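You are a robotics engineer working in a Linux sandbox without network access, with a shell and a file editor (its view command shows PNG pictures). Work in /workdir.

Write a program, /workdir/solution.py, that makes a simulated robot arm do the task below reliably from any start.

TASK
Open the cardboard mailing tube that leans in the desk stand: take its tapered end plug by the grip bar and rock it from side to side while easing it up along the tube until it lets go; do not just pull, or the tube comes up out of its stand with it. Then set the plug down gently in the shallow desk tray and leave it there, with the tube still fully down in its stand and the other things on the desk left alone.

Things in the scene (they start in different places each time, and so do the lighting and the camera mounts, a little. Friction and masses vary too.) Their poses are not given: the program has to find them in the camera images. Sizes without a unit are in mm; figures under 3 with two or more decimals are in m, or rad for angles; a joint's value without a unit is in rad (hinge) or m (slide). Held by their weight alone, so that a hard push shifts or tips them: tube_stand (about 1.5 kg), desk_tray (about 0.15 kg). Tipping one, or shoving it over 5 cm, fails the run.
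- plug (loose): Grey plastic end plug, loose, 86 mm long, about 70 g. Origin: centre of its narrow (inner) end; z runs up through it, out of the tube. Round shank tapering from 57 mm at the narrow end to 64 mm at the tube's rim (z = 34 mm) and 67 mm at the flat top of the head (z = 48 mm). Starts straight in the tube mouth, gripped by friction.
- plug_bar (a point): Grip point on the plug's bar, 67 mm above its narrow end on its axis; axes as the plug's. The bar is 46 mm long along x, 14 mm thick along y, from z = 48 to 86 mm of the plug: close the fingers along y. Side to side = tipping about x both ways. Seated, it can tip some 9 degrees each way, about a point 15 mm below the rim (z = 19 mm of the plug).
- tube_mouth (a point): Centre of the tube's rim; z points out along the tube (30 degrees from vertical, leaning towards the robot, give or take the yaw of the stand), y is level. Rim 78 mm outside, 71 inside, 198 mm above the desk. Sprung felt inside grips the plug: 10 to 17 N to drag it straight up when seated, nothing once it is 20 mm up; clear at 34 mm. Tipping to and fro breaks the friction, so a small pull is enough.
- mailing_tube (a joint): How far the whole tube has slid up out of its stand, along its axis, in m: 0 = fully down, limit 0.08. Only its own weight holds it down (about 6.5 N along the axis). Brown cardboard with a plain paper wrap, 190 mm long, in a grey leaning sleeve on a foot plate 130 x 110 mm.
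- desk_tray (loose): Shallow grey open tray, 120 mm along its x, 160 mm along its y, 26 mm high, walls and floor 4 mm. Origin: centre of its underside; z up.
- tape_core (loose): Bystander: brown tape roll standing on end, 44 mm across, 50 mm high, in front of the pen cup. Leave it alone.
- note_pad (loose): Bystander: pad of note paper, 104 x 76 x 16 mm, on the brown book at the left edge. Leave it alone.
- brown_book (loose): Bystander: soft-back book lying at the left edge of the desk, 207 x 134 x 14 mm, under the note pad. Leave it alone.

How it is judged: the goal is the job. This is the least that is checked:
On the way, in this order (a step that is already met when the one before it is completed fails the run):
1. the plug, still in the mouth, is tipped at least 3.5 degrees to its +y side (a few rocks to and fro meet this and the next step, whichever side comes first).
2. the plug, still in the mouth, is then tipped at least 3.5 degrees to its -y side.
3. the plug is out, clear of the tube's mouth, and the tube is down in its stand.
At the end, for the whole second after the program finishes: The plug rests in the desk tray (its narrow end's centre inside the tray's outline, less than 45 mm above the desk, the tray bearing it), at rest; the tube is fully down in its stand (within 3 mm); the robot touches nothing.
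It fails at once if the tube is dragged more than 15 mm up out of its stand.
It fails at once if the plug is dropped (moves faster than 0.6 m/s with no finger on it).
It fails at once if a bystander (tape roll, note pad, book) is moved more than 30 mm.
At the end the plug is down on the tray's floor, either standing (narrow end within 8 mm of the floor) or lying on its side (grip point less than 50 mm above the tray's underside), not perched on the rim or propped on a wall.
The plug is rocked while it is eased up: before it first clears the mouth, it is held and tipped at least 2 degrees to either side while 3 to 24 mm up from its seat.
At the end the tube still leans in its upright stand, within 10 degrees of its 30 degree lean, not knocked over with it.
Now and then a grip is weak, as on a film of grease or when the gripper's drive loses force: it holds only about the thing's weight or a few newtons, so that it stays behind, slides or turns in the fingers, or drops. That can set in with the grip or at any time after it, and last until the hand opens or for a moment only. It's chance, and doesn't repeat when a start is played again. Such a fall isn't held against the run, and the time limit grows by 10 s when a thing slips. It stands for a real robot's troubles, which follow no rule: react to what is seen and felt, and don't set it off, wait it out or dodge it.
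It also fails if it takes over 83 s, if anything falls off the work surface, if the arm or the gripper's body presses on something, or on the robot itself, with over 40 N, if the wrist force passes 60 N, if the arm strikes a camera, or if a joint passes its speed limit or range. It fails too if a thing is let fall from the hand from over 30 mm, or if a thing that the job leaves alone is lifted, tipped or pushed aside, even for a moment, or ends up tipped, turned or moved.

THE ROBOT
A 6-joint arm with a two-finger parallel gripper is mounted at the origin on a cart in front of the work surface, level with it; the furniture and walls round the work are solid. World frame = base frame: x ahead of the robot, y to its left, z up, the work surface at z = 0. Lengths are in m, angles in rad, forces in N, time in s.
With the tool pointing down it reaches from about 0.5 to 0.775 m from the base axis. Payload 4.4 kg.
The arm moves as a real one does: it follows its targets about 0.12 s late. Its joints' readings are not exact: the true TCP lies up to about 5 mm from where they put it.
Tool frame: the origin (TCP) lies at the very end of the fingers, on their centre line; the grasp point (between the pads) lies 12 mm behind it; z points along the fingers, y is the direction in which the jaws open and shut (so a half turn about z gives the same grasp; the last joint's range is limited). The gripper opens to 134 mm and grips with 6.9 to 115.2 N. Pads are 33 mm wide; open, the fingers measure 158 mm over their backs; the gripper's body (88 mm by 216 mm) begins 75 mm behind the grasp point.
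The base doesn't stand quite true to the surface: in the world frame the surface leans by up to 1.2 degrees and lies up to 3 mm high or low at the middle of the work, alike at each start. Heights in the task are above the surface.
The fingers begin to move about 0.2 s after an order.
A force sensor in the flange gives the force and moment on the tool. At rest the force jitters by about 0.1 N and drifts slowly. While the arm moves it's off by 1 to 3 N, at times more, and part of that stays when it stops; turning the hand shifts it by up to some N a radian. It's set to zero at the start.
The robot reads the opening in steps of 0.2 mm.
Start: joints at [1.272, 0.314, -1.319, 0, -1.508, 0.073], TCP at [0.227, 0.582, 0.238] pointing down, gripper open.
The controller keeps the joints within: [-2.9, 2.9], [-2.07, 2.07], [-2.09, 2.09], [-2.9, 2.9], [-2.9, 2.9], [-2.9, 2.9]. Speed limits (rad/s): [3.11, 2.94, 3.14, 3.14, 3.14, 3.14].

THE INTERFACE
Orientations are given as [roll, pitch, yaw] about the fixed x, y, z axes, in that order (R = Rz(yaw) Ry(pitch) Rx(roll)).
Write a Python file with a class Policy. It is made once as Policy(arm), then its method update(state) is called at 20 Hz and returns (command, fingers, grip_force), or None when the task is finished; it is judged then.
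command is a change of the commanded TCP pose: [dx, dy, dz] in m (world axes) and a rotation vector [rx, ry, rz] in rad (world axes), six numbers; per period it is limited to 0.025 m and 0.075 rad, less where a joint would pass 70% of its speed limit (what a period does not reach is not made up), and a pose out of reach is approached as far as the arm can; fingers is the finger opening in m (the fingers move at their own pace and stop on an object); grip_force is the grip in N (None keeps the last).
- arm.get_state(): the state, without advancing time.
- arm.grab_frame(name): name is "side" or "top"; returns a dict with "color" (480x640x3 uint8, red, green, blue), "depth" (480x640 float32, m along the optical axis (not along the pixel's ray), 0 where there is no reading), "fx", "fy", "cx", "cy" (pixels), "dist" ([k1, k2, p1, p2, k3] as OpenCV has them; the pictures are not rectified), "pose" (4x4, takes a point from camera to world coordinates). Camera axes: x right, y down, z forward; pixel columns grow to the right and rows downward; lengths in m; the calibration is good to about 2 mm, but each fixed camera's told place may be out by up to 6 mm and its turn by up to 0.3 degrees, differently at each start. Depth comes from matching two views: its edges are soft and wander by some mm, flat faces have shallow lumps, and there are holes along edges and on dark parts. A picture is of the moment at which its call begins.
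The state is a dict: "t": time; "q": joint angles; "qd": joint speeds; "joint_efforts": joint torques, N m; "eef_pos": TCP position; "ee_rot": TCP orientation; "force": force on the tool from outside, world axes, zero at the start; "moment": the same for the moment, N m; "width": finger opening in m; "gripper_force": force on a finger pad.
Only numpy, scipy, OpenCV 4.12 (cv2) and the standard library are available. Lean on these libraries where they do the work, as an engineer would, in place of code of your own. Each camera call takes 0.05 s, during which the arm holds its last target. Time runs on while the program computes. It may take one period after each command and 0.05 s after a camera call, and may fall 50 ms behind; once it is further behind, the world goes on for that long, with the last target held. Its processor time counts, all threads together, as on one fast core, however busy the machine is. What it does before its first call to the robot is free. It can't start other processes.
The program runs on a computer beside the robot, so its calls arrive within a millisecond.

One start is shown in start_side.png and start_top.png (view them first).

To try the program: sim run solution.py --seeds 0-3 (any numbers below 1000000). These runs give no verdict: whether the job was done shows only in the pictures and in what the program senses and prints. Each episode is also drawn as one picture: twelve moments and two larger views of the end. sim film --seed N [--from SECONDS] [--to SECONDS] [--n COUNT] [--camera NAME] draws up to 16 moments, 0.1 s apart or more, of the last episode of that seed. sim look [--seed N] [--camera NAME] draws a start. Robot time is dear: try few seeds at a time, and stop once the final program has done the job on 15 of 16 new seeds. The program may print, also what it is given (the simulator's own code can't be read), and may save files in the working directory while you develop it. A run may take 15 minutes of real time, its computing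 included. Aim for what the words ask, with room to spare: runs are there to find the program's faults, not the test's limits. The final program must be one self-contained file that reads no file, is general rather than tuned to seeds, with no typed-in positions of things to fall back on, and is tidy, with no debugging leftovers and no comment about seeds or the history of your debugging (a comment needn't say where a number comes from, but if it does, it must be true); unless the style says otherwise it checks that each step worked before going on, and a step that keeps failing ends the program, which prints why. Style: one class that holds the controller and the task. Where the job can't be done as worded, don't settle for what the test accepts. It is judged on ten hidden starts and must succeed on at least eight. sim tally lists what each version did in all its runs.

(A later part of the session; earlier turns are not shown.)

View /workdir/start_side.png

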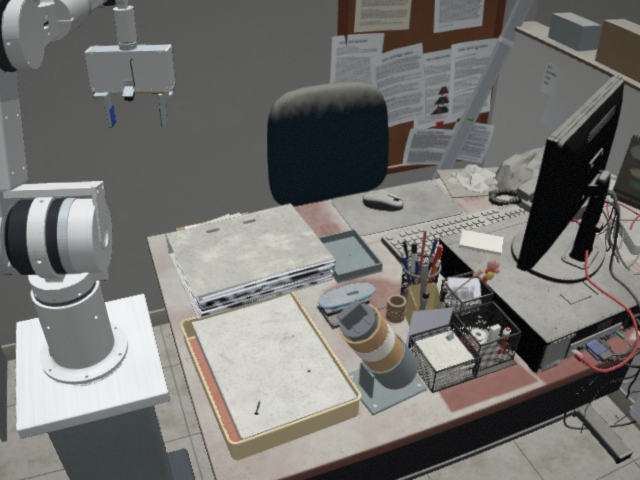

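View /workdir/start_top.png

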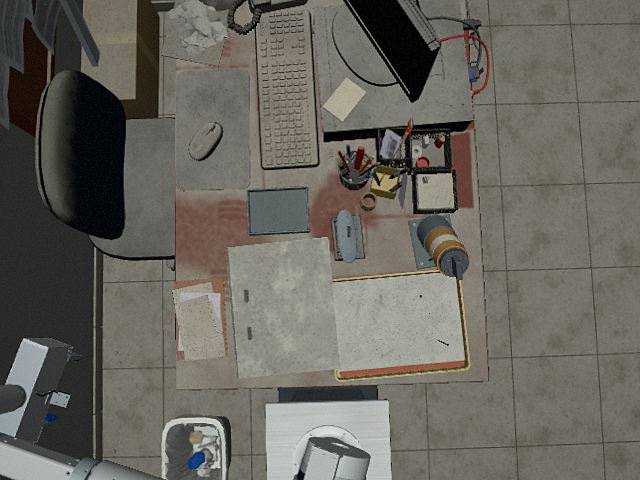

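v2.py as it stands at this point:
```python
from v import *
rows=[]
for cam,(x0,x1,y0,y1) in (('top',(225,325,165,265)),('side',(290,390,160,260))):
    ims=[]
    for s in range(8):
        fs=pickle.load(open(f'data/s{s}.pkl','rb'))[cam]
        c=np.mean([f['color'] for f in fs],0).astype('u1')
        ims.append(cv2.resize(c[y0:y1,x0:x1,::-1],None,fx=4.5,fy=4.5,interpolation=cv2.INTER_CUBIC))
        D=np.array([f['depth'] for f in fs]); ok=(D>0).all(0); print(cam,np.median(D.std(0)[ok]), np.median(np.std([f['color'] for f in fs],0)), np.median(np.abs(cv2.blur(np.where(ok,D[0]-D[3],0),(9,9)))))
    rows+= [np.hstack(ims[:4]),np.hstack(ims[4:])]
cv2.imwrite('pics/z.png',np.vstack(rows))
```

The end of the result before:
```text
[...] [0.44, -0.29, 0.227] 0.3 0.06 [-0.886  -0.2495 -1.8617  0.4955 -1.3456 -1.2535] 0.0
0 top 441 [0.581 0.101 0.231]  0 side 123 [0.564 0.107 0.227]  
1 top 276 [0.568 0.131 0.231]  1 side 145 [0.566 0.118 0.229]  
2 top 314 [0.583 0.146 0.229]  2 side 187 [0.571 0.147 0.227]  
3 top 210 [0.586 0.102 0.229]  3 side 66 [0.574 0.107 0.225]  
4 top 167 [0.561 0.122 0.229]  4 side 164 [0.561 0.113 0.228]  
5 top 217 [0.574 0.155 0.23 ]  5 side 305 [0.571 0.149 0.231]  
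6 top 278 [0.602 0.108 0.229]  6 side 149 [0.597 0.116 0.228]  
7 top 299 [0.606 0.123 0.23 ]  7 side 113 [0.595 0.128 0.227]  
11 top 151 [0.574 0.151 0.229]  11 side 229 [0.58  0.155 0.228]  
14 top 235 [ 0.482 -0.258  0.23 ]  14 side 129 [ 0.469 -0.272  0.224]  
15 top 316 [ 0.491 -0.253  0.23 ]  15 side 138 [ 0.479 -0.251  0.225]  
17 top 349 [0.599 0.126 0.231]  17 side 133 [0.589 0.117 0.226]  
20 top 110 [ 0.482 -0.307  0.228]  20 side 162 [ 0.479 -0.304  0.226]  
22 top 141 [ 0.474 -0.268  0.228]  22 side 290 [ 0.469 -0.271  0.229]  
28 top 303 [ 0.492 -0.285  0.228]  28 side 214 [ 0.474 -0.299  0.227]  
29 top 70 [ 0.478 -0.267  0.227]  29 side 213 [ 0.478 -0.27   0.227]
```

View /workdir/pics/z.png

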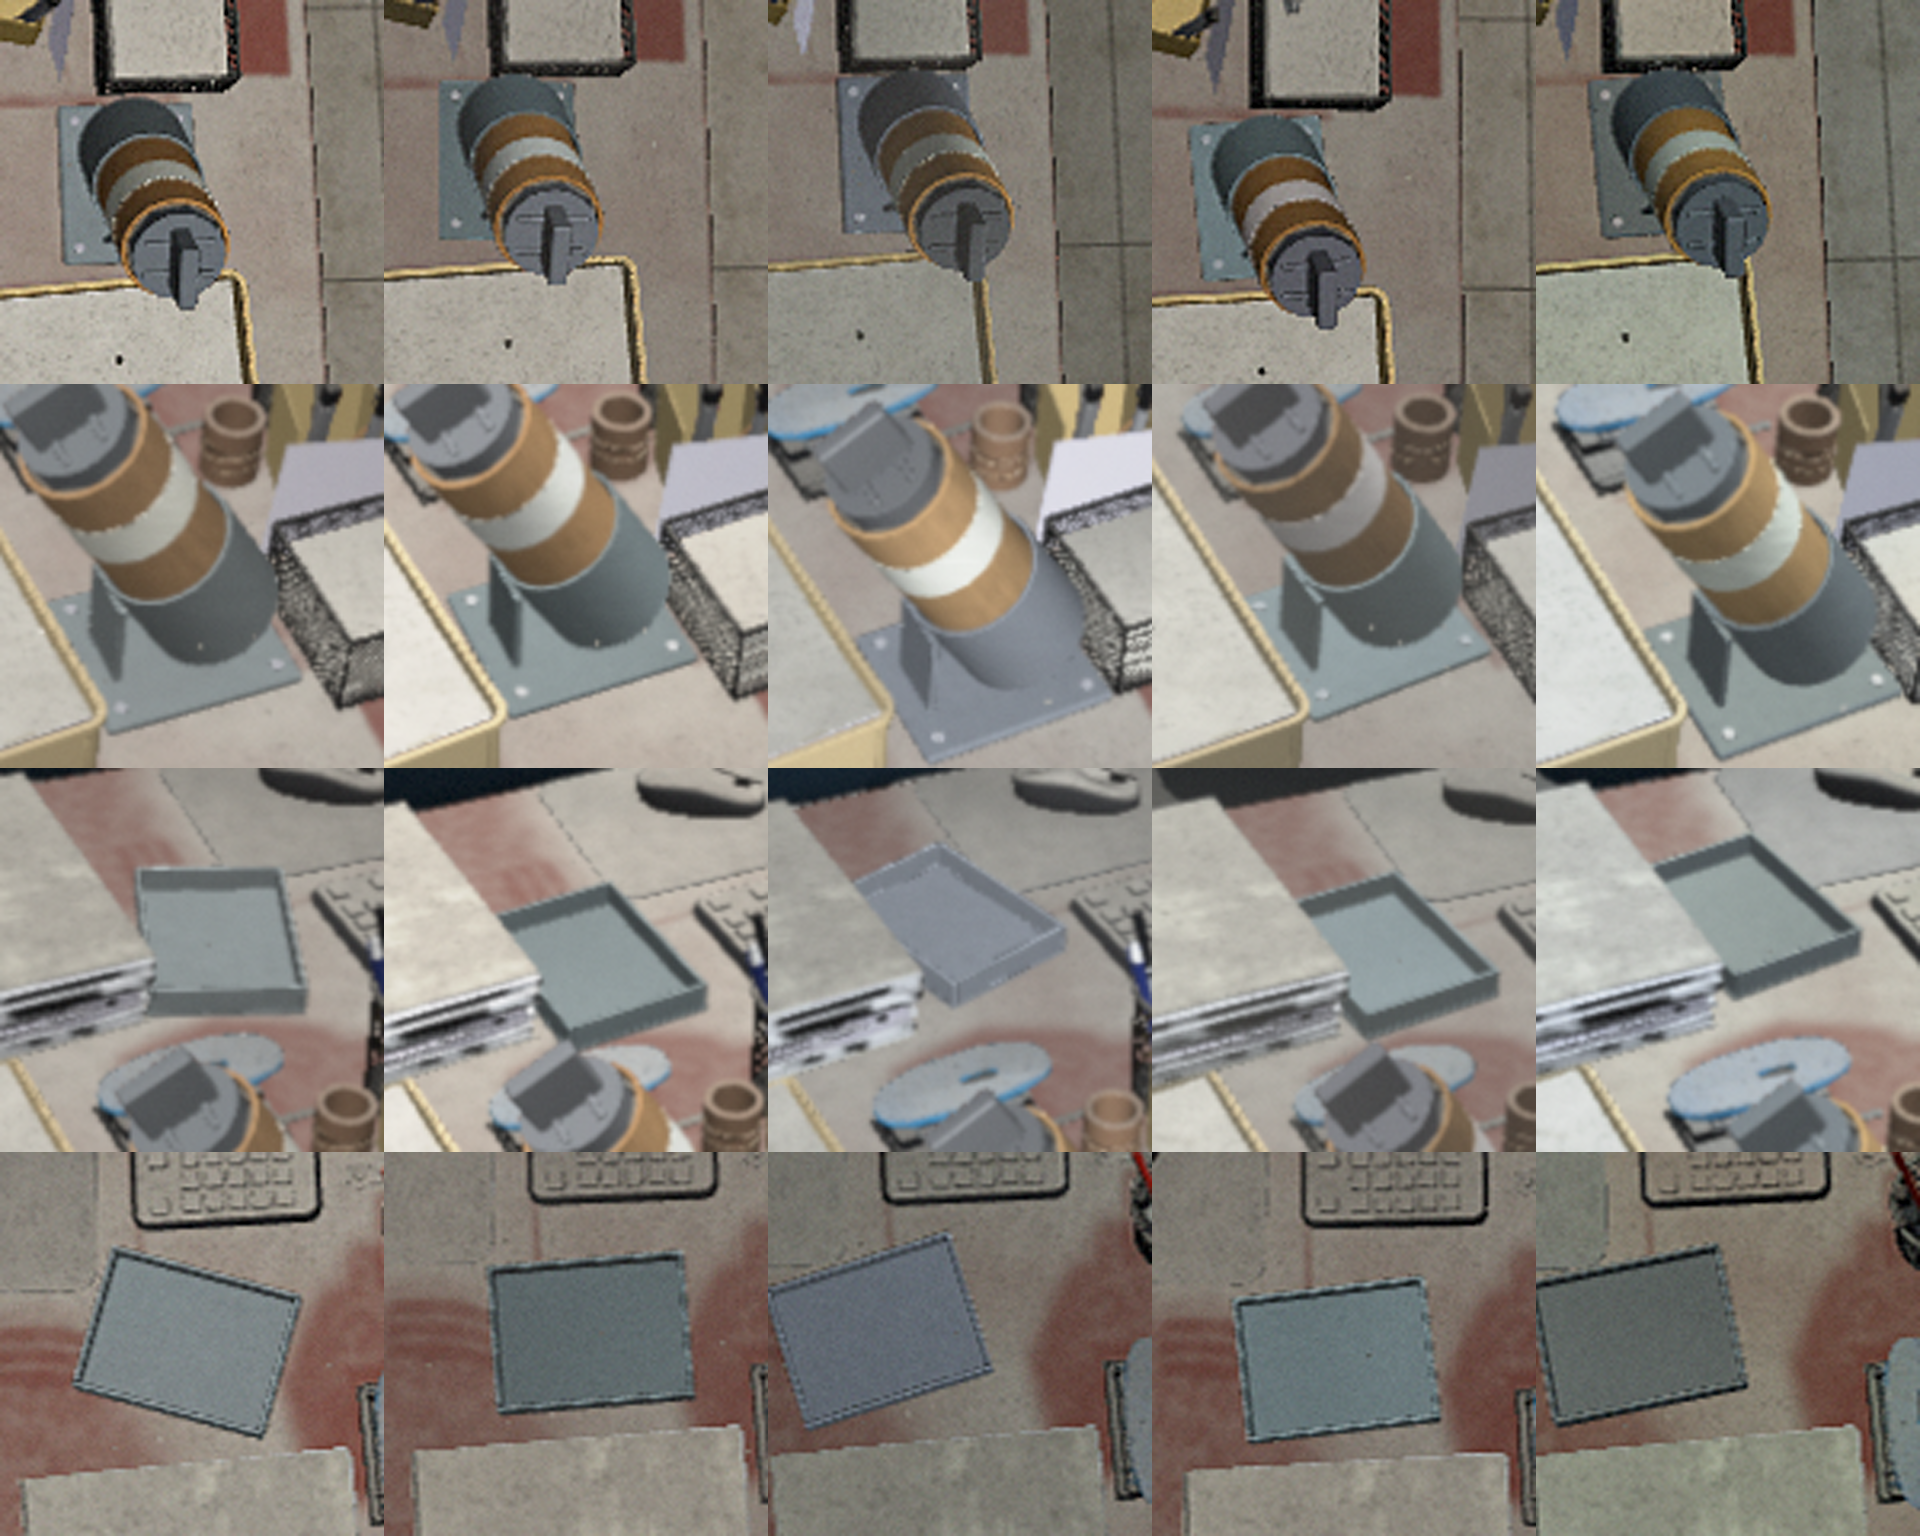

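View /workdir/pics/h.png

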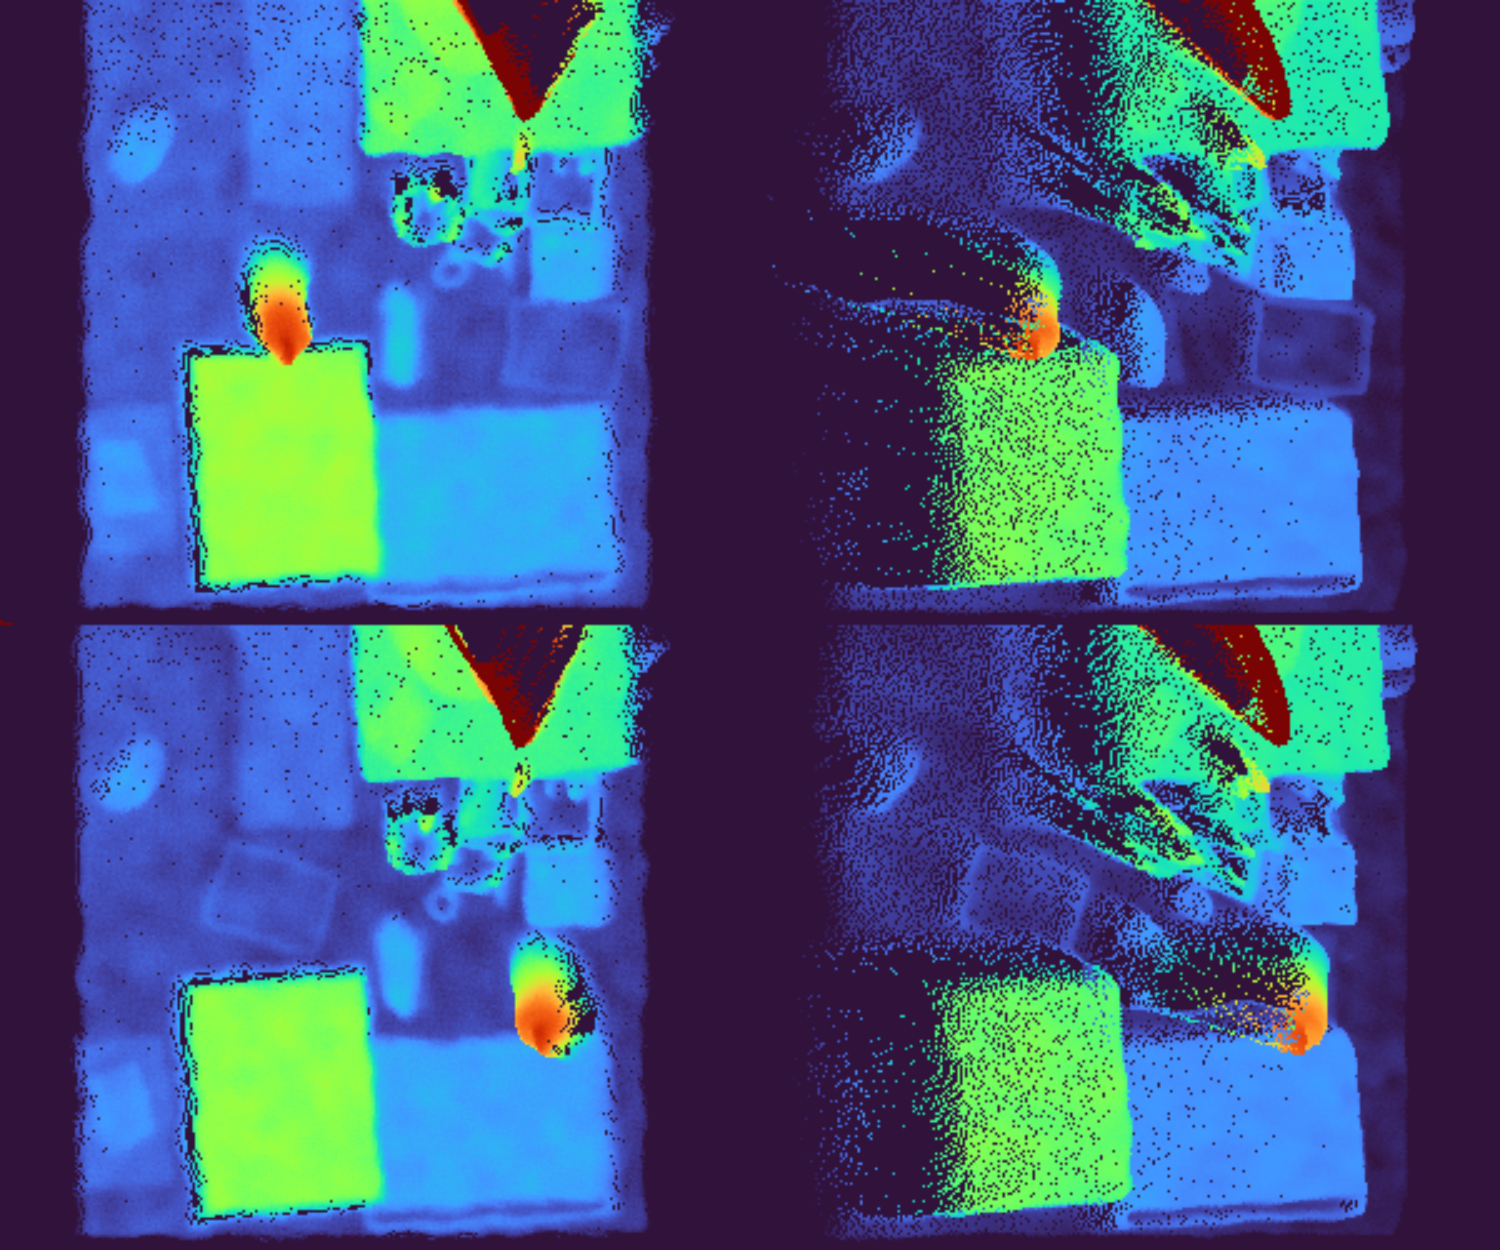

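```bash
cd /workdir; cat > head.py <<'E'
"""Rock the plug out of a leaning mailing tube and set it down in the desk tray.

Poses are 4x4 matrices in the robot's base frame; units are m, rad, N and s.
The task is a generator that yields one command per control period.
"""
from types import SimpleNamespace

import cv2
import numpy as np
from scipy import ndimage, optimize
from scipy.spatial.transform import Rotation

# Plug, in its own frame.
TIP_RADIUS, HEAD_RADIUS = 0.0285, 0.0335
PIVOT_Z, RIM_Z, HEAD_Z, BAR_TOP_Z = 0.019, 0.034, 0.048, 0.086
BAR_CENTRE = np.array([0.0, 0.0, 0.067])
BAR_HALF = np.array([0.023, 0.007, 0.019])

# Tube and tray.
TUBE_RADIUS, TUBE_BORE, TUBE_EXPOSED = 0.039, 0.0355, 0.11
TUBE_LEAN, MOUTH_HEIGHT = np.radians(30), 0.198
TRAY_HALF, TRAY_HEIGHT, TRAY_FLOOR = np.array([0.06, 0.08]), 0.026, 0.004

# The part of the surface that is mapped: all that the arm can work on.
MAP_LOW, MAP_HIGH, CELL = np.array([0.2, -0.5]), np.array([0.85, 0.5]), 0.0025


def pose(position=(0, 0, 0), rpy=(0, 0, 0)):
    matrix = np.eye(4)
    matrix[:3, :3] = Rotation.from_euler("xyz", rpy).as_matrix()
    matrix[:3, 3] = position
    return matrix


def to_world(frame, points):
    return points @ frame[:3, :3].T + frame[:3, 3]


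def to_local(frame, points):
    return (points - frame[:3, 3]) @ frame[:3, :3]


class Policy:
E
cat > perc.py <<'E'
    # ---------------------------------------------------------------- cameras

    def look(self, name, count=3):
        """Average a few frames into a point cloud and a colour-edge tensor."""
        frames = [self.arm.grab_frame(name) for _ in range(count)]
        first = frames[0]
        matrix = np.array([[first["fx"], 0, first["cx"]], [0, first["fy"], first["cy"]], [0, 0, 1]])
        if name not in self.rays:
            rows, columns = np.indices(first["depth"].shape, dtype=np.float32)
            flat = cv2.undistortPoints(np.dstack([columns, rows]).reshape(-1, 1, 2), matrix, first["dist"])
            self.rays[name] = np.dstack([flat.reshape(*rows.shape, 2), np.ones_like(rows)])
        colour = sum(f["color"].astype(np.float32) for f in frames) / count
        readings = sum(f["depth"] > 0 for f in frames)
        depth = sum(f["depth"] for f in frames) / np.where(readings > count / 2, readings, np.nan)
        shade = np.log(cv2.GaussianBlur(colour, (0, 0), 0.7) + 20)
        du, dv = (cv2.Sobel(shade, cv2.CV_32F, *order, scale=1 / 8) for order in ((1, 0), (0, 1)))
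        return SimpleNamespace(
            name=name, matrix=matrix, dist=first["dist"], pose=first["pose"], colour=colour, depth=depth,
            cloud=to_world(first["pose"], self.rays[name] * depth[..., None]),
            tensor=[cv2.transform(part, np.ones((1, 3))) for part in (du * du, du * dv, dv * dv)])

    @staticmethod
    def project(view, points):
        local = to_local(view.pose, points).reshape(-1, 1, 3)
        return cv2.projectPoints(local, np.zeros(3), np.zeros(3), view.matrix, view.dist)[0][:, 0]

    def edge_score(self, view, points, tangents):
        """How well the picture's edges follow the given 3D edge samples, from 0 to 1."""
        if len(points) < 10:
            return 0.0
        pixels, ahead = np.split(self.project(view, np.vstack([points, points + 1e-3 * tangents])), 2)
        tu, tv = ((ahead - pixels) / (np.linalg.norm(ahead - pixels, axis=1, keepdims=True) + 1e-9)).T
        uu, uv, vv = (ndimage.map_coordinates(part, pixels.T[::-1], order=1) for part in view.tensor)
        across = np.sqrt(np.maximum(uu * tv * tv - 2 * uv * tu * tv + vv * tu * tu, 0))
        along = np.sqrt(np.maximum(uu + vv - across ** 2, 0))
        return float(np.mean(across / (across + along + 0.12)))

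    # ----------------------------------------------------------- shape models

    @staticmethod
    def box_distance(points, centre, half):
        excess = np.abs(points - centre) - half
        return np.linalg.norm(np.maximum(excess, 0), axis=-1) + np.minimum(excess.max(-1), 0)

    @staticmethod
    def cone_distance(points, heights, radii):
        z = points[..., 2]
        radial = np.hypot(points[..., 0], points[..., 1]) - np.interp(z, heights, radii)
        axial = np.maximum(heights[0] - z, z - heights[1])
        return np.hypot(np.maximum(radial, 0), np.maximum(axial, 0)) + np.minimum(np.maximum(radial, axial), 0)

    def plug_distance(self, points):
        return np.minimum(self.cone_distance(points, (0, HEAD_Z), (TIP_RADIUS, HEAD_RADIUS)),
                          self.box_distance(points, BAR_CENTRE, BAR_HALF))

    def tube_distance(self, points):
        """Signed distance to the tube, for points in the frame of the seated plug."""
        return self.cone_distance(points, (RIM_Z - 0.19, RIM_Z), (TUBE_RADIUS, TUBE_RADIUS))

    @staticmethod
    def line_edge(start, end, count):
        """Edge samples, as rows of point and tangent."""
        start, end = np.asarray(start), np.asarray(end)
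        points = start + np.linspace(0.08, 0.92, count)[:, None] * (end - start)
        return np.hstack([points, np.tile((end - start) / np.linalg.norm(end - start), (count, 1))])

    def cone_edges(self, eye, heights, radii):
        """The lower rim, the upper rim and the two flanks of a cone, as seen from the eye."""
        angle = np.linspace(0, 2 * np.pi, 40, endpoint=False)
        cos, sin, zero = np.cos(angle), np.sin(angle), np.zeros_like(angle)
        rims = [np.stack([r * cos, r * sin, z + zero, -sin, cos, zero], 1) for z, r in zip(heights, radii)]
        side = np.array([-eye[1], eye[0]]) / np.hypot(eye[0], eye[1])
        count = int((heights[1] - heights[0]) / 0.004)
        return rims + [self.line_edge([*(s * radii[0]), heights[0]], [*(s * radii[1]), heights[1]], count)
                       for s in (side, -side)]

    def plug_edges(self, eye):
        edges = self.cone_edges(eye, (0, HEAD_Z), (TIP_RADIUS, HEAD_RADIUS))
        corners = BAR_HALF[:2] * np.array([[1, 1], [1, -1], [-1, -1], [-1, 1]])
        for a, b in zip(corners, np.roll(corners, 1, 0)):
            edges.append(self.line_edge([*a, HEAD_Z], [*a, BAR_TOP_Z], 6))
            edges.append(self.line_edge([*a, BAR_TOP_Z], [*b, BAR_TOP_Z], 3 if a[0] == b[0] else 10))
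        return edges

    def outline_score(self, view, frame, edges, solids):
        """Edge score of a model at the frame, less what the (pose, distance function) solids hide."""
        eye = view.pose[:3, 3]
        samples = np.vstack(edges(to_local(frame, eye)))
        points, tangents = to_world(frame, samples[:, :3]), samples[:, 3:] @ frame[:3, :3].T
        sight = (eye - frame[:3, 3]) / np.linalg.norm(eye - frame[:3, 3])
        probes = points[:, None] + np.geomspace(0.003, 0.2, 12)[:, None] * sight
        seen = np.all([distance(to_local(at, probes)).min(1) > -0.0005 for at, distance in solids], 0)
        return self.edge_score(view, points[seen], tangents[seen])

    @staticmethod
    def maximise(score, start, steps, budget=200):
        """Local search from the start, with first moves of the given sizes; gives (best, score)."""
        start, size = np.asarray(start, float), len(start)
        result = optimize.minimize(
            lambda x: -score(start + x * steps), np.zeros(size), method="Nelder-Mead",
            options=dict(initial_simplex=np.vstack([np.zeros(size), np.eye(size)]),
                         xatol=0.05, fatol=1e-3, maxfev=budget))
        return start + result.x * steps, -result.fun

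    # ------------------------------------------------------------- perception

    @staticmethod
    def on_map(cloud):
        return np.all((cloud[..., :2] > MAP_LOW) & (cloud[..., :2] < MAP_HIGH), -1)

    def find_desk(self, view):
        """Coefficients (a, b, c) of the desk's plane z = a x + b y + c."""
        points = view.cloud[self.on_map(view.cloud) & (np.abs(view.cloud[..., 2]) < 0.03)][::5]
        design = np.c_[points[:, :2], np.ones(len(points))]
        return optimize.least_squares(lambda plane: design @ plane - points[:, 2], np.zeros(3),
                                      loss="cauchy", f_scale=0.002).x

    def desk_height(self, points):
        return np.asarray(points)[..., :2] @ self.desk[:2] + self.desk[2]

    def seat_pose(self, x, y, z, yaw):
        """Pose of the seated plug when the tube's mouth is at (x, y, z)."""
        on_desk = pose((x, y, z), (self.desk[1], -self.desk[0], 0))
        return on_desk @ pose(rpy=(0, -TUBE_LEAN, yaw)) @ pose((0, 0, -RIM_Z))

    def find_tube_roughly(self, top):
        """Mouth position and yaw of the tall, narrow, brown thing, from depth."""
        height = np.nan_to_num(top.cloud[..., 2] - self.desk_height(top.cloud))
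        red, green, blue = np.moveaxis(top.colour, 2, 0)
        brown = (red > 1.35 * blue) & (green > 1.1 * blue) & (red > 1.08 * green)
        labels, count = ndimage.label((height > MOUTH_HEIGHT - 0.025) & self.on_map(top.cloud))
        blobs = [labels == k for k in 1 + np.flatnonzero(np.bincount(labels.ravel())[1:] > 300)]
        blobs = [b for b in blobs if abs(np.percentile(height[b], 95) - MOUTH_HEIGHT - 0.035) < 0.03]
        if not blobs:
            return None
        centre = top.cloud[max(blobs, key=lambda b: brown[b].sum())].mean(0)
        points = top.cloud[(np.linalg.norm(top.cloud - centre, axis=2) < 0.1) & (height > 0.12)][::2]

        def misfit(mouth):
            local = to_local(self.seat_pose(*mouth), points)
            return np.minimum(self.plug_distance(local), self.tube_distance(local))

        start = [*centre[:2], self.desk_height(centre) + MOUTH_HEIGHT]
        fits = [optimize.least_squares(misfit, [*start, yaw], loss="cauchy", f_scale=0.003,
                                       x_scale=[1, 1, 1, 15], max_nfev=30) for yaw in (-0.5, 0.0, 0.5)]
        return min(fits, key=lambda fit: fit.cost).x

    def find_tube(self, top, side):
        """The seated plug's pose, and by how much each camera sees it displaced; None if unsure."""
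        rough = self.find_tube_roughly(top)
        if rough is None:
            return None
        z = self.desk_height(rough) + MOUTH_HEIGHT

        def edges(eye):
            tube = self.cone_edges(eye, (RIM_Z - TUBE_EXPOSED, RIM_Z), (TUBE_RADIUS, TUBE_RADIUS))
            return self.plug_edges(eye) + tube[1:]

        def score(view, x, y, yaw):
            seat = self.seat_pose(x, y, z, yaw)
            return self.outline_score(view, seat, edges, [(seat, self.plug_distance), (seat, self.tube_distance)])

        def search(view, centre, reach, yaws):
            span = np.arange(-reach, reach + 0.001, 0.004)
            grid = [(centre[0] + dx, centre[1] + dy, yaw) for dx in span for dy in span for yaw in yaws]
            grid.sort(key=lambda p: -score(view, *p))
            fits = [self.maximise(lambda p: score(view, *p), start, [0.002, 0.002, 0.04]) for start in grid[:3]]
            return max(fits, key=lambda fit: fit[1])

        from_top, top_score = search(top, rough, 0.008, rough[3] + np.array([-0.12, 0, 0.12]))
        from_side, side_score = search(side, from_top, 0.028, from_top[2:])
        self.dbg = (rough, from_top, top_score, from_side, side_score, z) #DBG
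        if min(top_score, side_score) < 0.3 or abs(from_top[2] - from_side[2]) > 0.15:
            return None
        x, y, yaw = np.average([from_top, from_side], axis=0, weights=[[1, 2, 3], [1, 1, 1]])
        shifts = {view.name: pose((seen[0] - x, seen[1] - y, 0)) for view, seen in ((top, from_top), (side, from_side))}
        return self.seat_pose(x, y, z, yaw), shifts

    def find_tray(self, top):
        """Pose of the low, plain rectangle of the tray's size; None if there is none."""
        size = int(np.linalg.norm(MAP_HIGH - MAP_LOW) / CELL)
        origin = (MAP_LOW + MAP_HIGH - size * CELL) / 2
        cells = origin + CELL * np.moveaxis(np.indices((size, size)), 0, 2)
        rim_level = np.dstack([cells, self.desk_height(cells) + TRAY_HEIGHT])
        pixels = self.project(top, rim_level).reshape(size, size, 2).astype(np.float32)
        raised = (np.abs(top.cloud[..., 2] - self.desk_height(top.cloud)) > TRAY_HEIGHT) | ~self.on_map(top.cloud)
        layers = np.dstack([np.log(top.colour + 20), raised]).astype(np.float32)
        plan = cv2.remap(layers, pixels, None, cv2.INTER_LINEAR)
        rows, columns = np.round(TRAY_HALF / CELL).astype(int)
        inner = (2 * columns - 12, 2 * rows - 12)
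        best, start = -np.inf, None
        for degrees in range(-90, 90, 4):
            turn = cv2.getRotationMatrix2D((size / 2, size / 2), -degrees, 1)
            turned = cv2.warpAffine(plan, turn, (size, size), borderValue=(0, 0, 0, 1))
            down, right = (np.minimum(cv2.transform(np.abs(cv2.Sobel(turned, cv2.CV_32F, *order)),
                                                    np.array([[1.0, 1, 1, 0]])), 1) for order in ((0, 1), (1, 0)))
            long, short = cv2.blur(down, (2 * columns, 3)), cv2.blur(right, (3, 2 * rows))
            walls = np.minimum(np.minimum(np.roll(long, rows - 1, 0), np.roll(long, 1 - rows, 0)),
                               np.minimum(np.roll(short, columns - 1, 1), np.roll(short, 1 - columns, 1)))
            match = walls - cv2.blur(0.5 * (down + right) + turned[..., 3], inner)
            _, value, _, place = cv2.minMaxLoc(match)
            if value > best:
                cell = (cv2.invertAffineTransform(turn) @ [*place, 1])[::-1]
                best, start = value, (*(origin + CELL * cell), np.radians(degrees))
                m2 = match.copy(); cv2.circle(m2, place, 25, -1, -1); self.dbg2 = (best, m2.max()) #DBG
        if best < 0.25:
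            return None
        return pose((*start[:2], self.desk_height(start)), (0, 0, start[2]))
E
cat > t1.py <<'E'
import pickle,glob,time,itertools,sys
exec(open('head.py').read()+open('perc.py').read())
np.set_printoptions(precision=4,suppress=True,linewidth=200)
class Arm:
    def __init__(s,fr): s.it={n:itertools.cycle(fr[n]) for n in fr}
    def grab_frame(s,n): return next(s.it[n])
def draw(p,v,pts,c,w=55,k=3):
    u=p.project(v,c[None])[0].astype(int)-w
    im=cv2.resize(v.colour[u[1]:u[1]+2*w,u[0]:u[0]+2*w,::-1],None,fx=k,fy=k,interpolation=cv2.INTER_CUBIC).clip(0,255).astype('u1')
    for a in (p.project(v,pts)-u+.5)*k-.5: cv2.circle(im,tuple(int(round(b)) for b in a),1,(0,255,0),-1)
    return im
if __name__=='__main__':
  ims=[]
  for s in sorted(int(g[6:-4]) for g in glob.glob('data/s*')):
    p=Policy();p.arm=Arm(pickle.load(open(f'data/s{s}.pkl','rb')));p.rays={}
    t0=time.process_time()
    top,side=p.look('top',4),p.look('side',4);a,b=p.find_desk(top),p.find_desk(side);p.desk=(a+b)/2;t1=time.process_time()
    r=p.find_tube(top,side);t2=time.process_time();T=p.find_tray(top);t3=time.process_time()
    ro,ft,st,fs,ss,z=p.dbg
    print(s,'desk',a[:2],round(a@[.6,0,1],4),b[:2],round(b@[.6,0,1],4),'top',ft,'rough',ro-np.insert(ft,2,z),'side',fs-ft,'%.2f %.2f'%(st,ss),'tray',T[:2,3],np.array(p.dbg2),'%.1f %.1f %.1f'%(t1-t0,t2-t1,t3-t2))
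    row=[]
    for v,f in((top,ft),(side,fs)):
        S=p.seat_pose(f[0],f[1],z,f[2]);eye=to_local(S,v.pose[:3,3])
        e=np.vstack(p.plug_edges(eye)[4:]+p.cone_edges(eye,(RIM_Z-.11,RIM_Z),(.039,.039))[1:])
        row.append(draw(p,v,to_world(S,e[::2,:3]),S[:3,3],54,2))
    row.append(draw(p,top,to_world(T,np.array([[i*.06,j*.08,.026] for i in(-1,0,1) for j in(-1,0,1)])),T[:3,3],54,2))
    ims.append(np.hstack(row))
  ims+=[ims[0]*0]*2
  cv2.imwrite('pics/z.png',np.vstack([np.hstack(ims[i:i+3]) for i in range(0,len(ims)-2,3)]))
E
python3 t1.py
```

View /workdir/pics/z.png

```text
0 desk [0.0031 0.0116] 0.0077 [-0.0014  0.0245] -0.0054 top [0.5813 0.0995 0.0498] rough [-0.003   0.0022  0.0047  0.1253] side [-0.0106 -0.0081  0.02  ] 0.54 0.53 tray [ 0.564  -0.2869] [0.888  0.1871] 0.1 0.8 0.6
1 desk [-0.003   0.0173] -0.002 [0.0002 0.0156] -0.0011 top [0.5736 0.1293 0.0428] rough [-0.0014  0.0042 -0.0038  0.0709] side [ 0.0042 -0.0181  0.0916] 0.50 0.55 tray [ 0.5494 -0.2677] [0.836  0.1781] 0.1 0.8 0.5
2 desk [0.0056 0.0124] 0.0018 [0.0088 0.0212] 0.0038 top [ 0.5805  0.1475 -0.0431] rough [-0.0001 -0.001  -0.0029  0.0487] side [-0.0033  0.0018  0.0618] 0.53 0.61 tray [ 0.5587 -0.2876] [0.8961 0.1822] 0.1 0.8 0.5
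3 desk [-0.0004  0.0097] -0.0013 [0.0009 0.0178] -0.0052 top [ 0.5853  0.1004 -0.1567] rough [ 0.0017  0.0045 -0.0007  0.0269] side [ 0.0008 -0.0031  0.0126] 0.54 0.57 tray [ 0.5573 -0.2575] [0.8572 0.1707] 0.1 0.8 0.5
4 desk [-0.0007  0.0148] -0.0051 [0.0007 0.0255] 0.0003 top [ 0.5703  0.1204 -0.1403] rough [ 0.0012  0.0015 -0.0081  0.0816] side [ 0.0008 -0.0116  0.0333] 0.54 0.56 tray [ 0.5599 -0.2551] [0.8247 0.1984] 0.1 0.7 0.5
5 desk [-0.002  0.012] 0.0007 [0.0022 0.0198] 0.0046 top [0.5773 0.153  0.1443] rough [-0.      0.0038 -0.0078  0.001 ] side [-0.0027 -0.0026  0.1144] 0.51 0.64 tray [ 0.5515 -0.2598] [0.8241 0.167 ] 0.1 0.8 0.4
6 desk [-0.0024  0.0092] 0.0077 [0.0074 0.0217] 0.0025 top [ 0.6014  0.1092 -0.0582] rough [ 0.0004 -0.0003 -0.0058 -0.041 ] side [ 0.0057 -0.0012  0.0003] 0.50 0.58 tray [ 0.5573 -0.2719] [0.833  0.1528] 0.1 0.8 0.5
7 desk [0.0054 0.0094] 0.0025 [0.0057 0.0204] -0.0001 top [0.6068 0.1193 0.0321] rough [-0.0009  0.0039 -0.0028  0.0242] side [-0.0037 -0.0003  0.0528] 0.51 0.58 tray [ 0.5541 -0.2954] [0.8366 0.157 ] 0.1 0.7 0.5
11 desk [-0.0062  0.011 ] -0.0014 [0.0052 0.021 ] 0.0052 top [ 0.5776  0.1504 -0.2216] rough [ 0.0034  0.0031 -0.0091  0.0179] side [ 0.0092  0.0071 -0.0483] 0.50 0.51 tray [ 0.5455 -0.2537] [0.8634 0.2037] 0.1 0.7 0.5
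14 desk [0.0003 0.0134] 0.0023 [0.003  0.0201] -0.0058 top [ 0.4847 -0.2624  0.0054] rough [-0.002   0.0033  0.0039 -0.1281] side [-0.0026 -0.0105  0.0155] 0.57 0.49 tray [0.6586 0.1174] [0.8593 0.1547] 0.1 0.8 0.5
15 desk [0.0035 0.0179] 0.0064 [-0.0049  0.0231] -0.0081 top [ 0.4929 -0.2534  0.021 ] rough [-0.0001  0.0012  0.0047 -0.0259] side [-0.0027 -0.0056 -0.0736] 0.52 0.49 tray [0.6501 0.1057] [0.8195 0.1212] 0.1 0.7 0.5
17 desk [0.0002 0.0136] 0.0063 [0.0016 0.0165] 0.0011 top [ 0.5977  0.1257 -0.1349] rough [ 0.0017  0.0018 -0.0021 -0.0209] side [-0.004  -0.0201  0.0714] 0.50 0.56 tray [ 0.5483 -0.2731] [0.85   0.1201] 0.1 0.8 0.5
20 desk [0.0019 0.0107] -0.0047 [0.004  0.0152] -0.005 top [ 0.49   -0.3078  0.0262] rough [-0.0004 -0.0006  0.0014 -0.037 ] side [ 0.0037  0.0043 -0.0133] 0.51 0.38 tray [0.6495 0.1548] [0.7579 0.2591] 0.1 0.8 0.5
22 desk [0.0031 0.0133] -0.0044 [0.0033 0.0204] 0.0061 top [ 0.4831 -0.2654  0.1313] rough [ 0.0002 -0.0023 -0.0037 -0.0277] side [ 0.0016  0.0033 -0.0264] 0.56 0.48 tray [0.6454 0.1164] [0.808  0.1309] 0.1 0.7 0.5
28 desk [0.0002 0.0167] 0.0065 [0.0029 0.0136] -0.0032 top [ 0.4928 -0.2881  0.1112] rough [-0.0011 -0.0002  0.0048 -0.0399] side [-0.0082 -0.0132 -0.0123] 0.53 0.47 tray [0.6474 0.1625] [0.8496 0.1758] 0.1 0.8 0.4
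29 desk [-0.0061  0.0153] -0.0034 [-0.0012  0.0227] -0.0029 top [ 0.4868 -0.2712 -0.1453] rough [ 0.0008  0.0001 -0.0042  0.0185] side [ 0.002  -0.0003  0.0285] 0.57 0.45 tray [0.6486 0.1274] [0.8206 0.1499] 0.1 0.8 0.4
```

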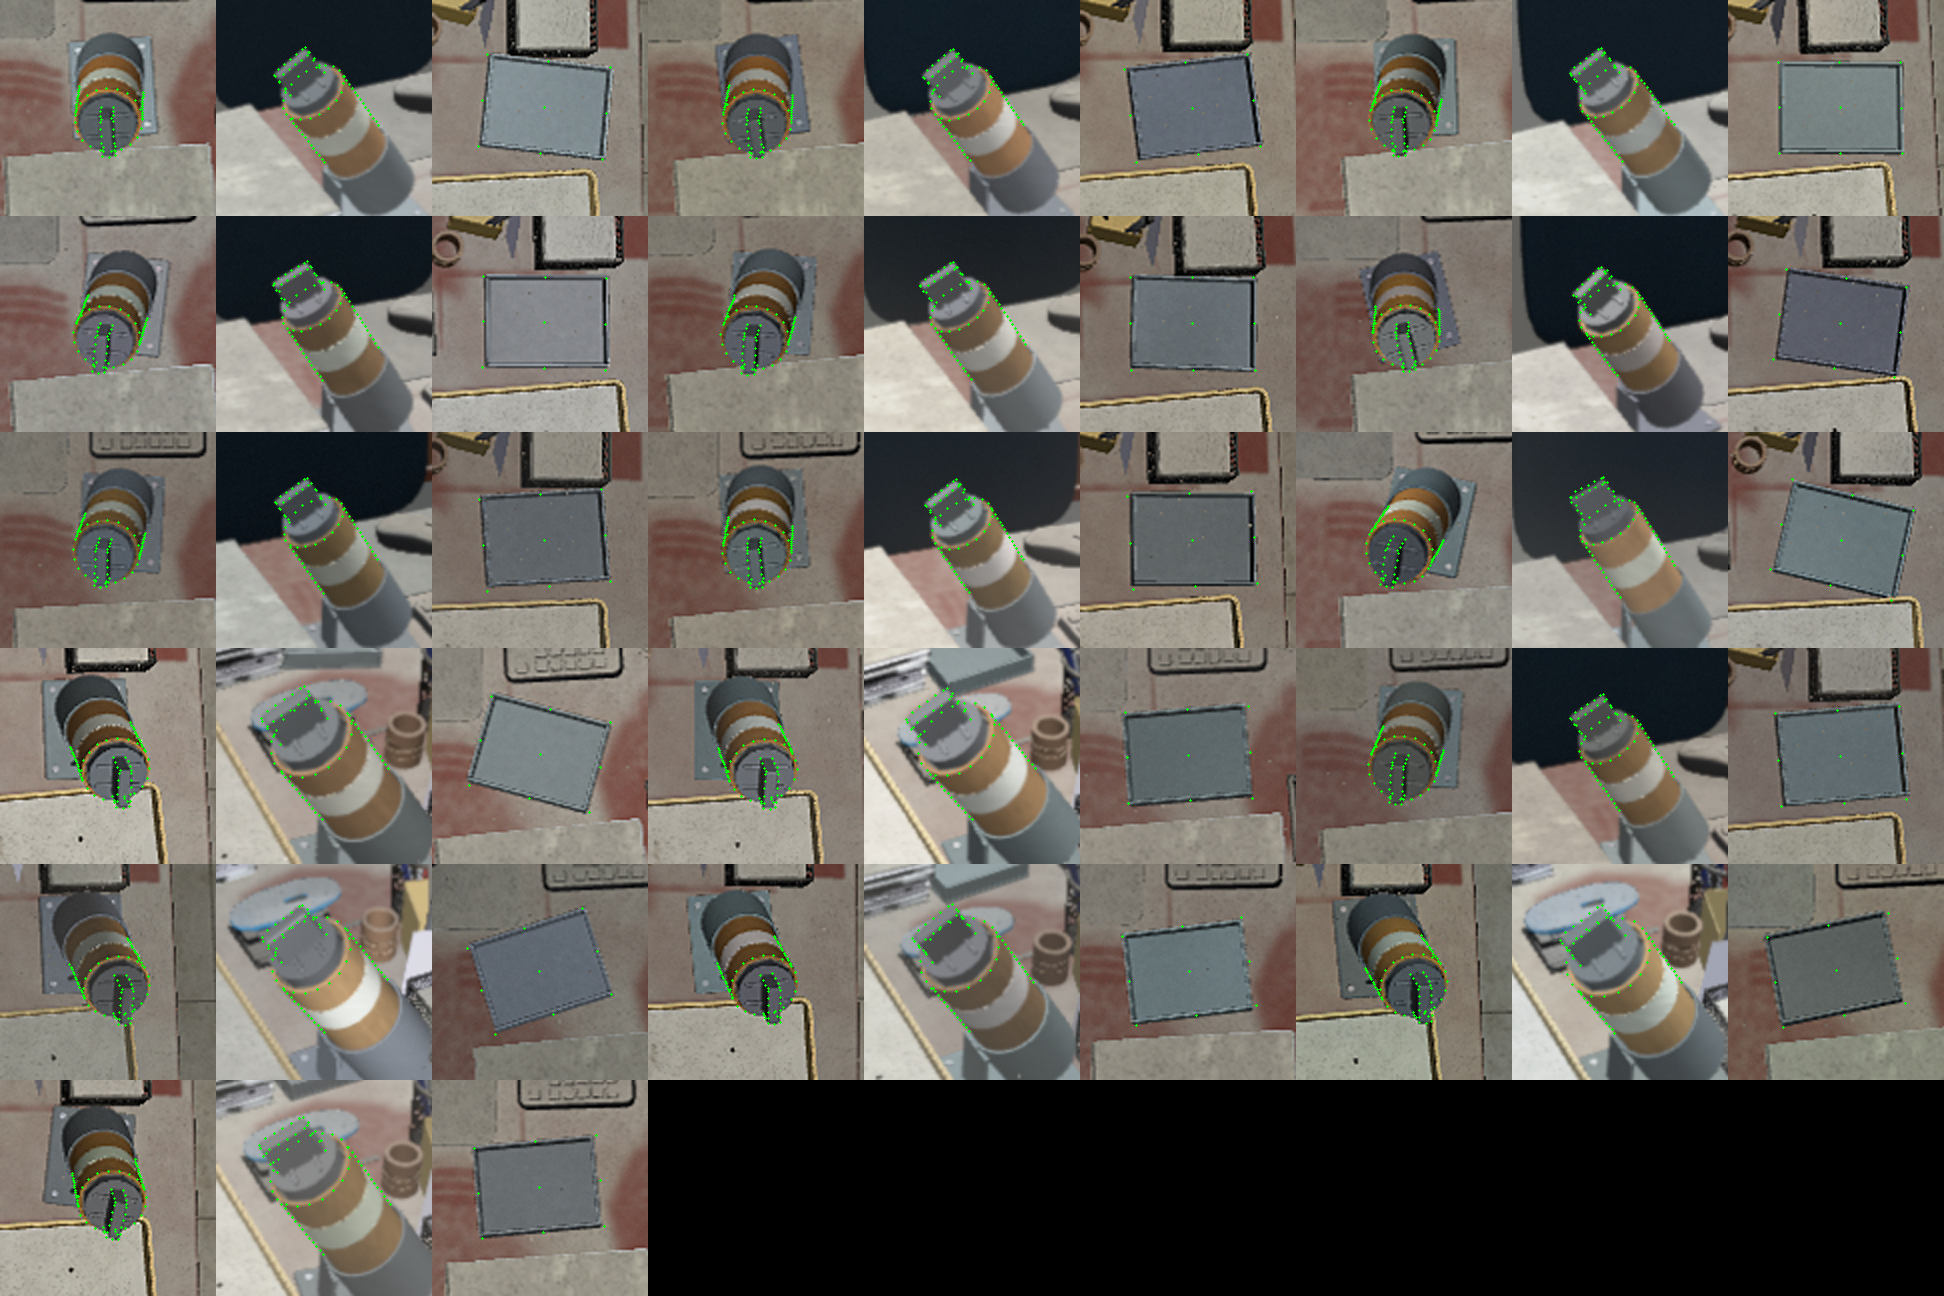

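```bash
cd /workdir; cat > t2.py <<'E'
from t1 import *
zs=np.arange(-.14,-.01,.002);xs=np.arange(0.03,.11,.002);A=[];B=[]
for s in sorted(int(g[6:-4]) for g in glob.glob('data/s*')):
    p=Policy();p.arm=Arm(pickle.load(open(f'data/s{s}.pkl','rb')));p.rays={}
    top,side=p.look('top',4),p.look('side',4);p.desk=np.array([.001,.016,0])
    p.find_tube(top,side);ro,ft,st,fs,ss,z=p.dbg
    for v,f in((top,ft),(side,fs)):
        S=p.seat_pose(f[0],f[1],z,f[2]);sol=[(S,p.plug_distance),(S,p.tube_distance)]
        if v is side:A.append([p.outline_score(v,S,lambda e:p.cone_edges(e,(RIM_Z+h,RIM_Z),(.0395,.039))[:1],sol) for h in zs])
        else:
          c=np.array([[.065,.055,0],[.065,-.055,0],[-.065,-.055,0],[-.065,.055,0]])
          E=[p.line_edge(a,b,20) for a,b in zip(c,np.roll(c,1,0))]
          B.append([p.outline_score(v,S@pose((0,0,RIM_Z),(0,TUBE_LEAN,0))@pose((x,0,-.194)),lambda e:E,sol) for x in xs])
print([(round(a*1e3),round(float(b),2)) for a,b in zip(zs,np.mean(A,0))]);print([(round(a*1e3),round(float(b),2)) for a,b in zip(xs,np.mean(B,0))]);print(xs[np.argmax(B,1)],zs[np.argmax(A,1)])
E
python3 t2.py
```

```text
[(-140, 0.18), (-138, 0.18), (-136, 0.18), (-134, 0.18), (-132, 0.2), (-130, 0.21), (-128, 0.24), (-126, 0.28), (-124, 0.34), (-122, 0.4), (-120, 0.45), (-118, 0.48), (-116, 0.49), (-114, 0.51), (-112, 0.53), (-110, 0.52), (-108, 0.49), (-106, 0.44), (-104, 0.37), (-102, 0.32), (-100, 0.28), (-98, 0.26), (-96, 0.25), (-94, 0.25), (-92, 0.25), (-90, 0.24), (-88, 0.24), (-86, 0.23), (-84, 0.23), (-82, 0.24), (-80, 0.26), (-78, 0.32), (-76, 0.4), (-74, 0.46), (-72, 0.51), (-70, 0.52), (-68, 0.51), (-66, 0.46), (-64, 0.4), (-62, 0.33), (-60, 0.27), (-58, 0.23), (-56, 0.22), (-54, 0.21), (-52, 0.21), (-50, 0.21), (-48, 0.21), (-46, 0.23), (-44, 0.26), (-42, 0.31), (-40, 0.39), (-38, 0.47), (-36, 0.53), (-34, 0.56), (-32, 0.56), (-30, 0.53), (-28, 0.48), (-26, 0.4), (-24, 0.34), (-22, 0.3), (-20, 0.28), (-18, 0.27), (-16, 0.26), (-14, 0.26), (-12, 0.26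)]
[(30, 0.26), (32, 0.26), (34, 0.27), (36, 0.28), (38, 0.29), (40, 0.31), (42, 0.33), (44, 0.33), (46, 0.34), (48, 0.35), (50, 0.35), (52, 0.36), (54, 0.36), (56, 0.35), (58, 0.33), (60, 0.32), (62, 0.31), (64, 0.31), (66, 0.33), (68, 0.36), (70, 0.38), (72, 0.4), (74, 0.41), (76, 0.4), (78, 0.38), (80, 0.37), (82, 0.35), (84, 0.34), (86, 0.34), (88, 0.34), (90, 0.33), (92, 0.31), (94, 0.3), (96, 0.29), (98, 0.28), (100, 0.27), (102, 0.26), (104, 0.26), (106, 0.26), (108, 0.26)]
[0.054 0.076 0.076 0.074 0.074 0.052 0.096 0.088 0.074 0.078 0.042 0.098 0.086 0.074 0.074 0.082] [-0.032 -0.032 -0.112 -0.032 -0.032 -0.032 -0.034 -0.034 -0.038 -0.112 -0.076 -0.034 -0.03  -0.114 -0.032 -0.032]
```

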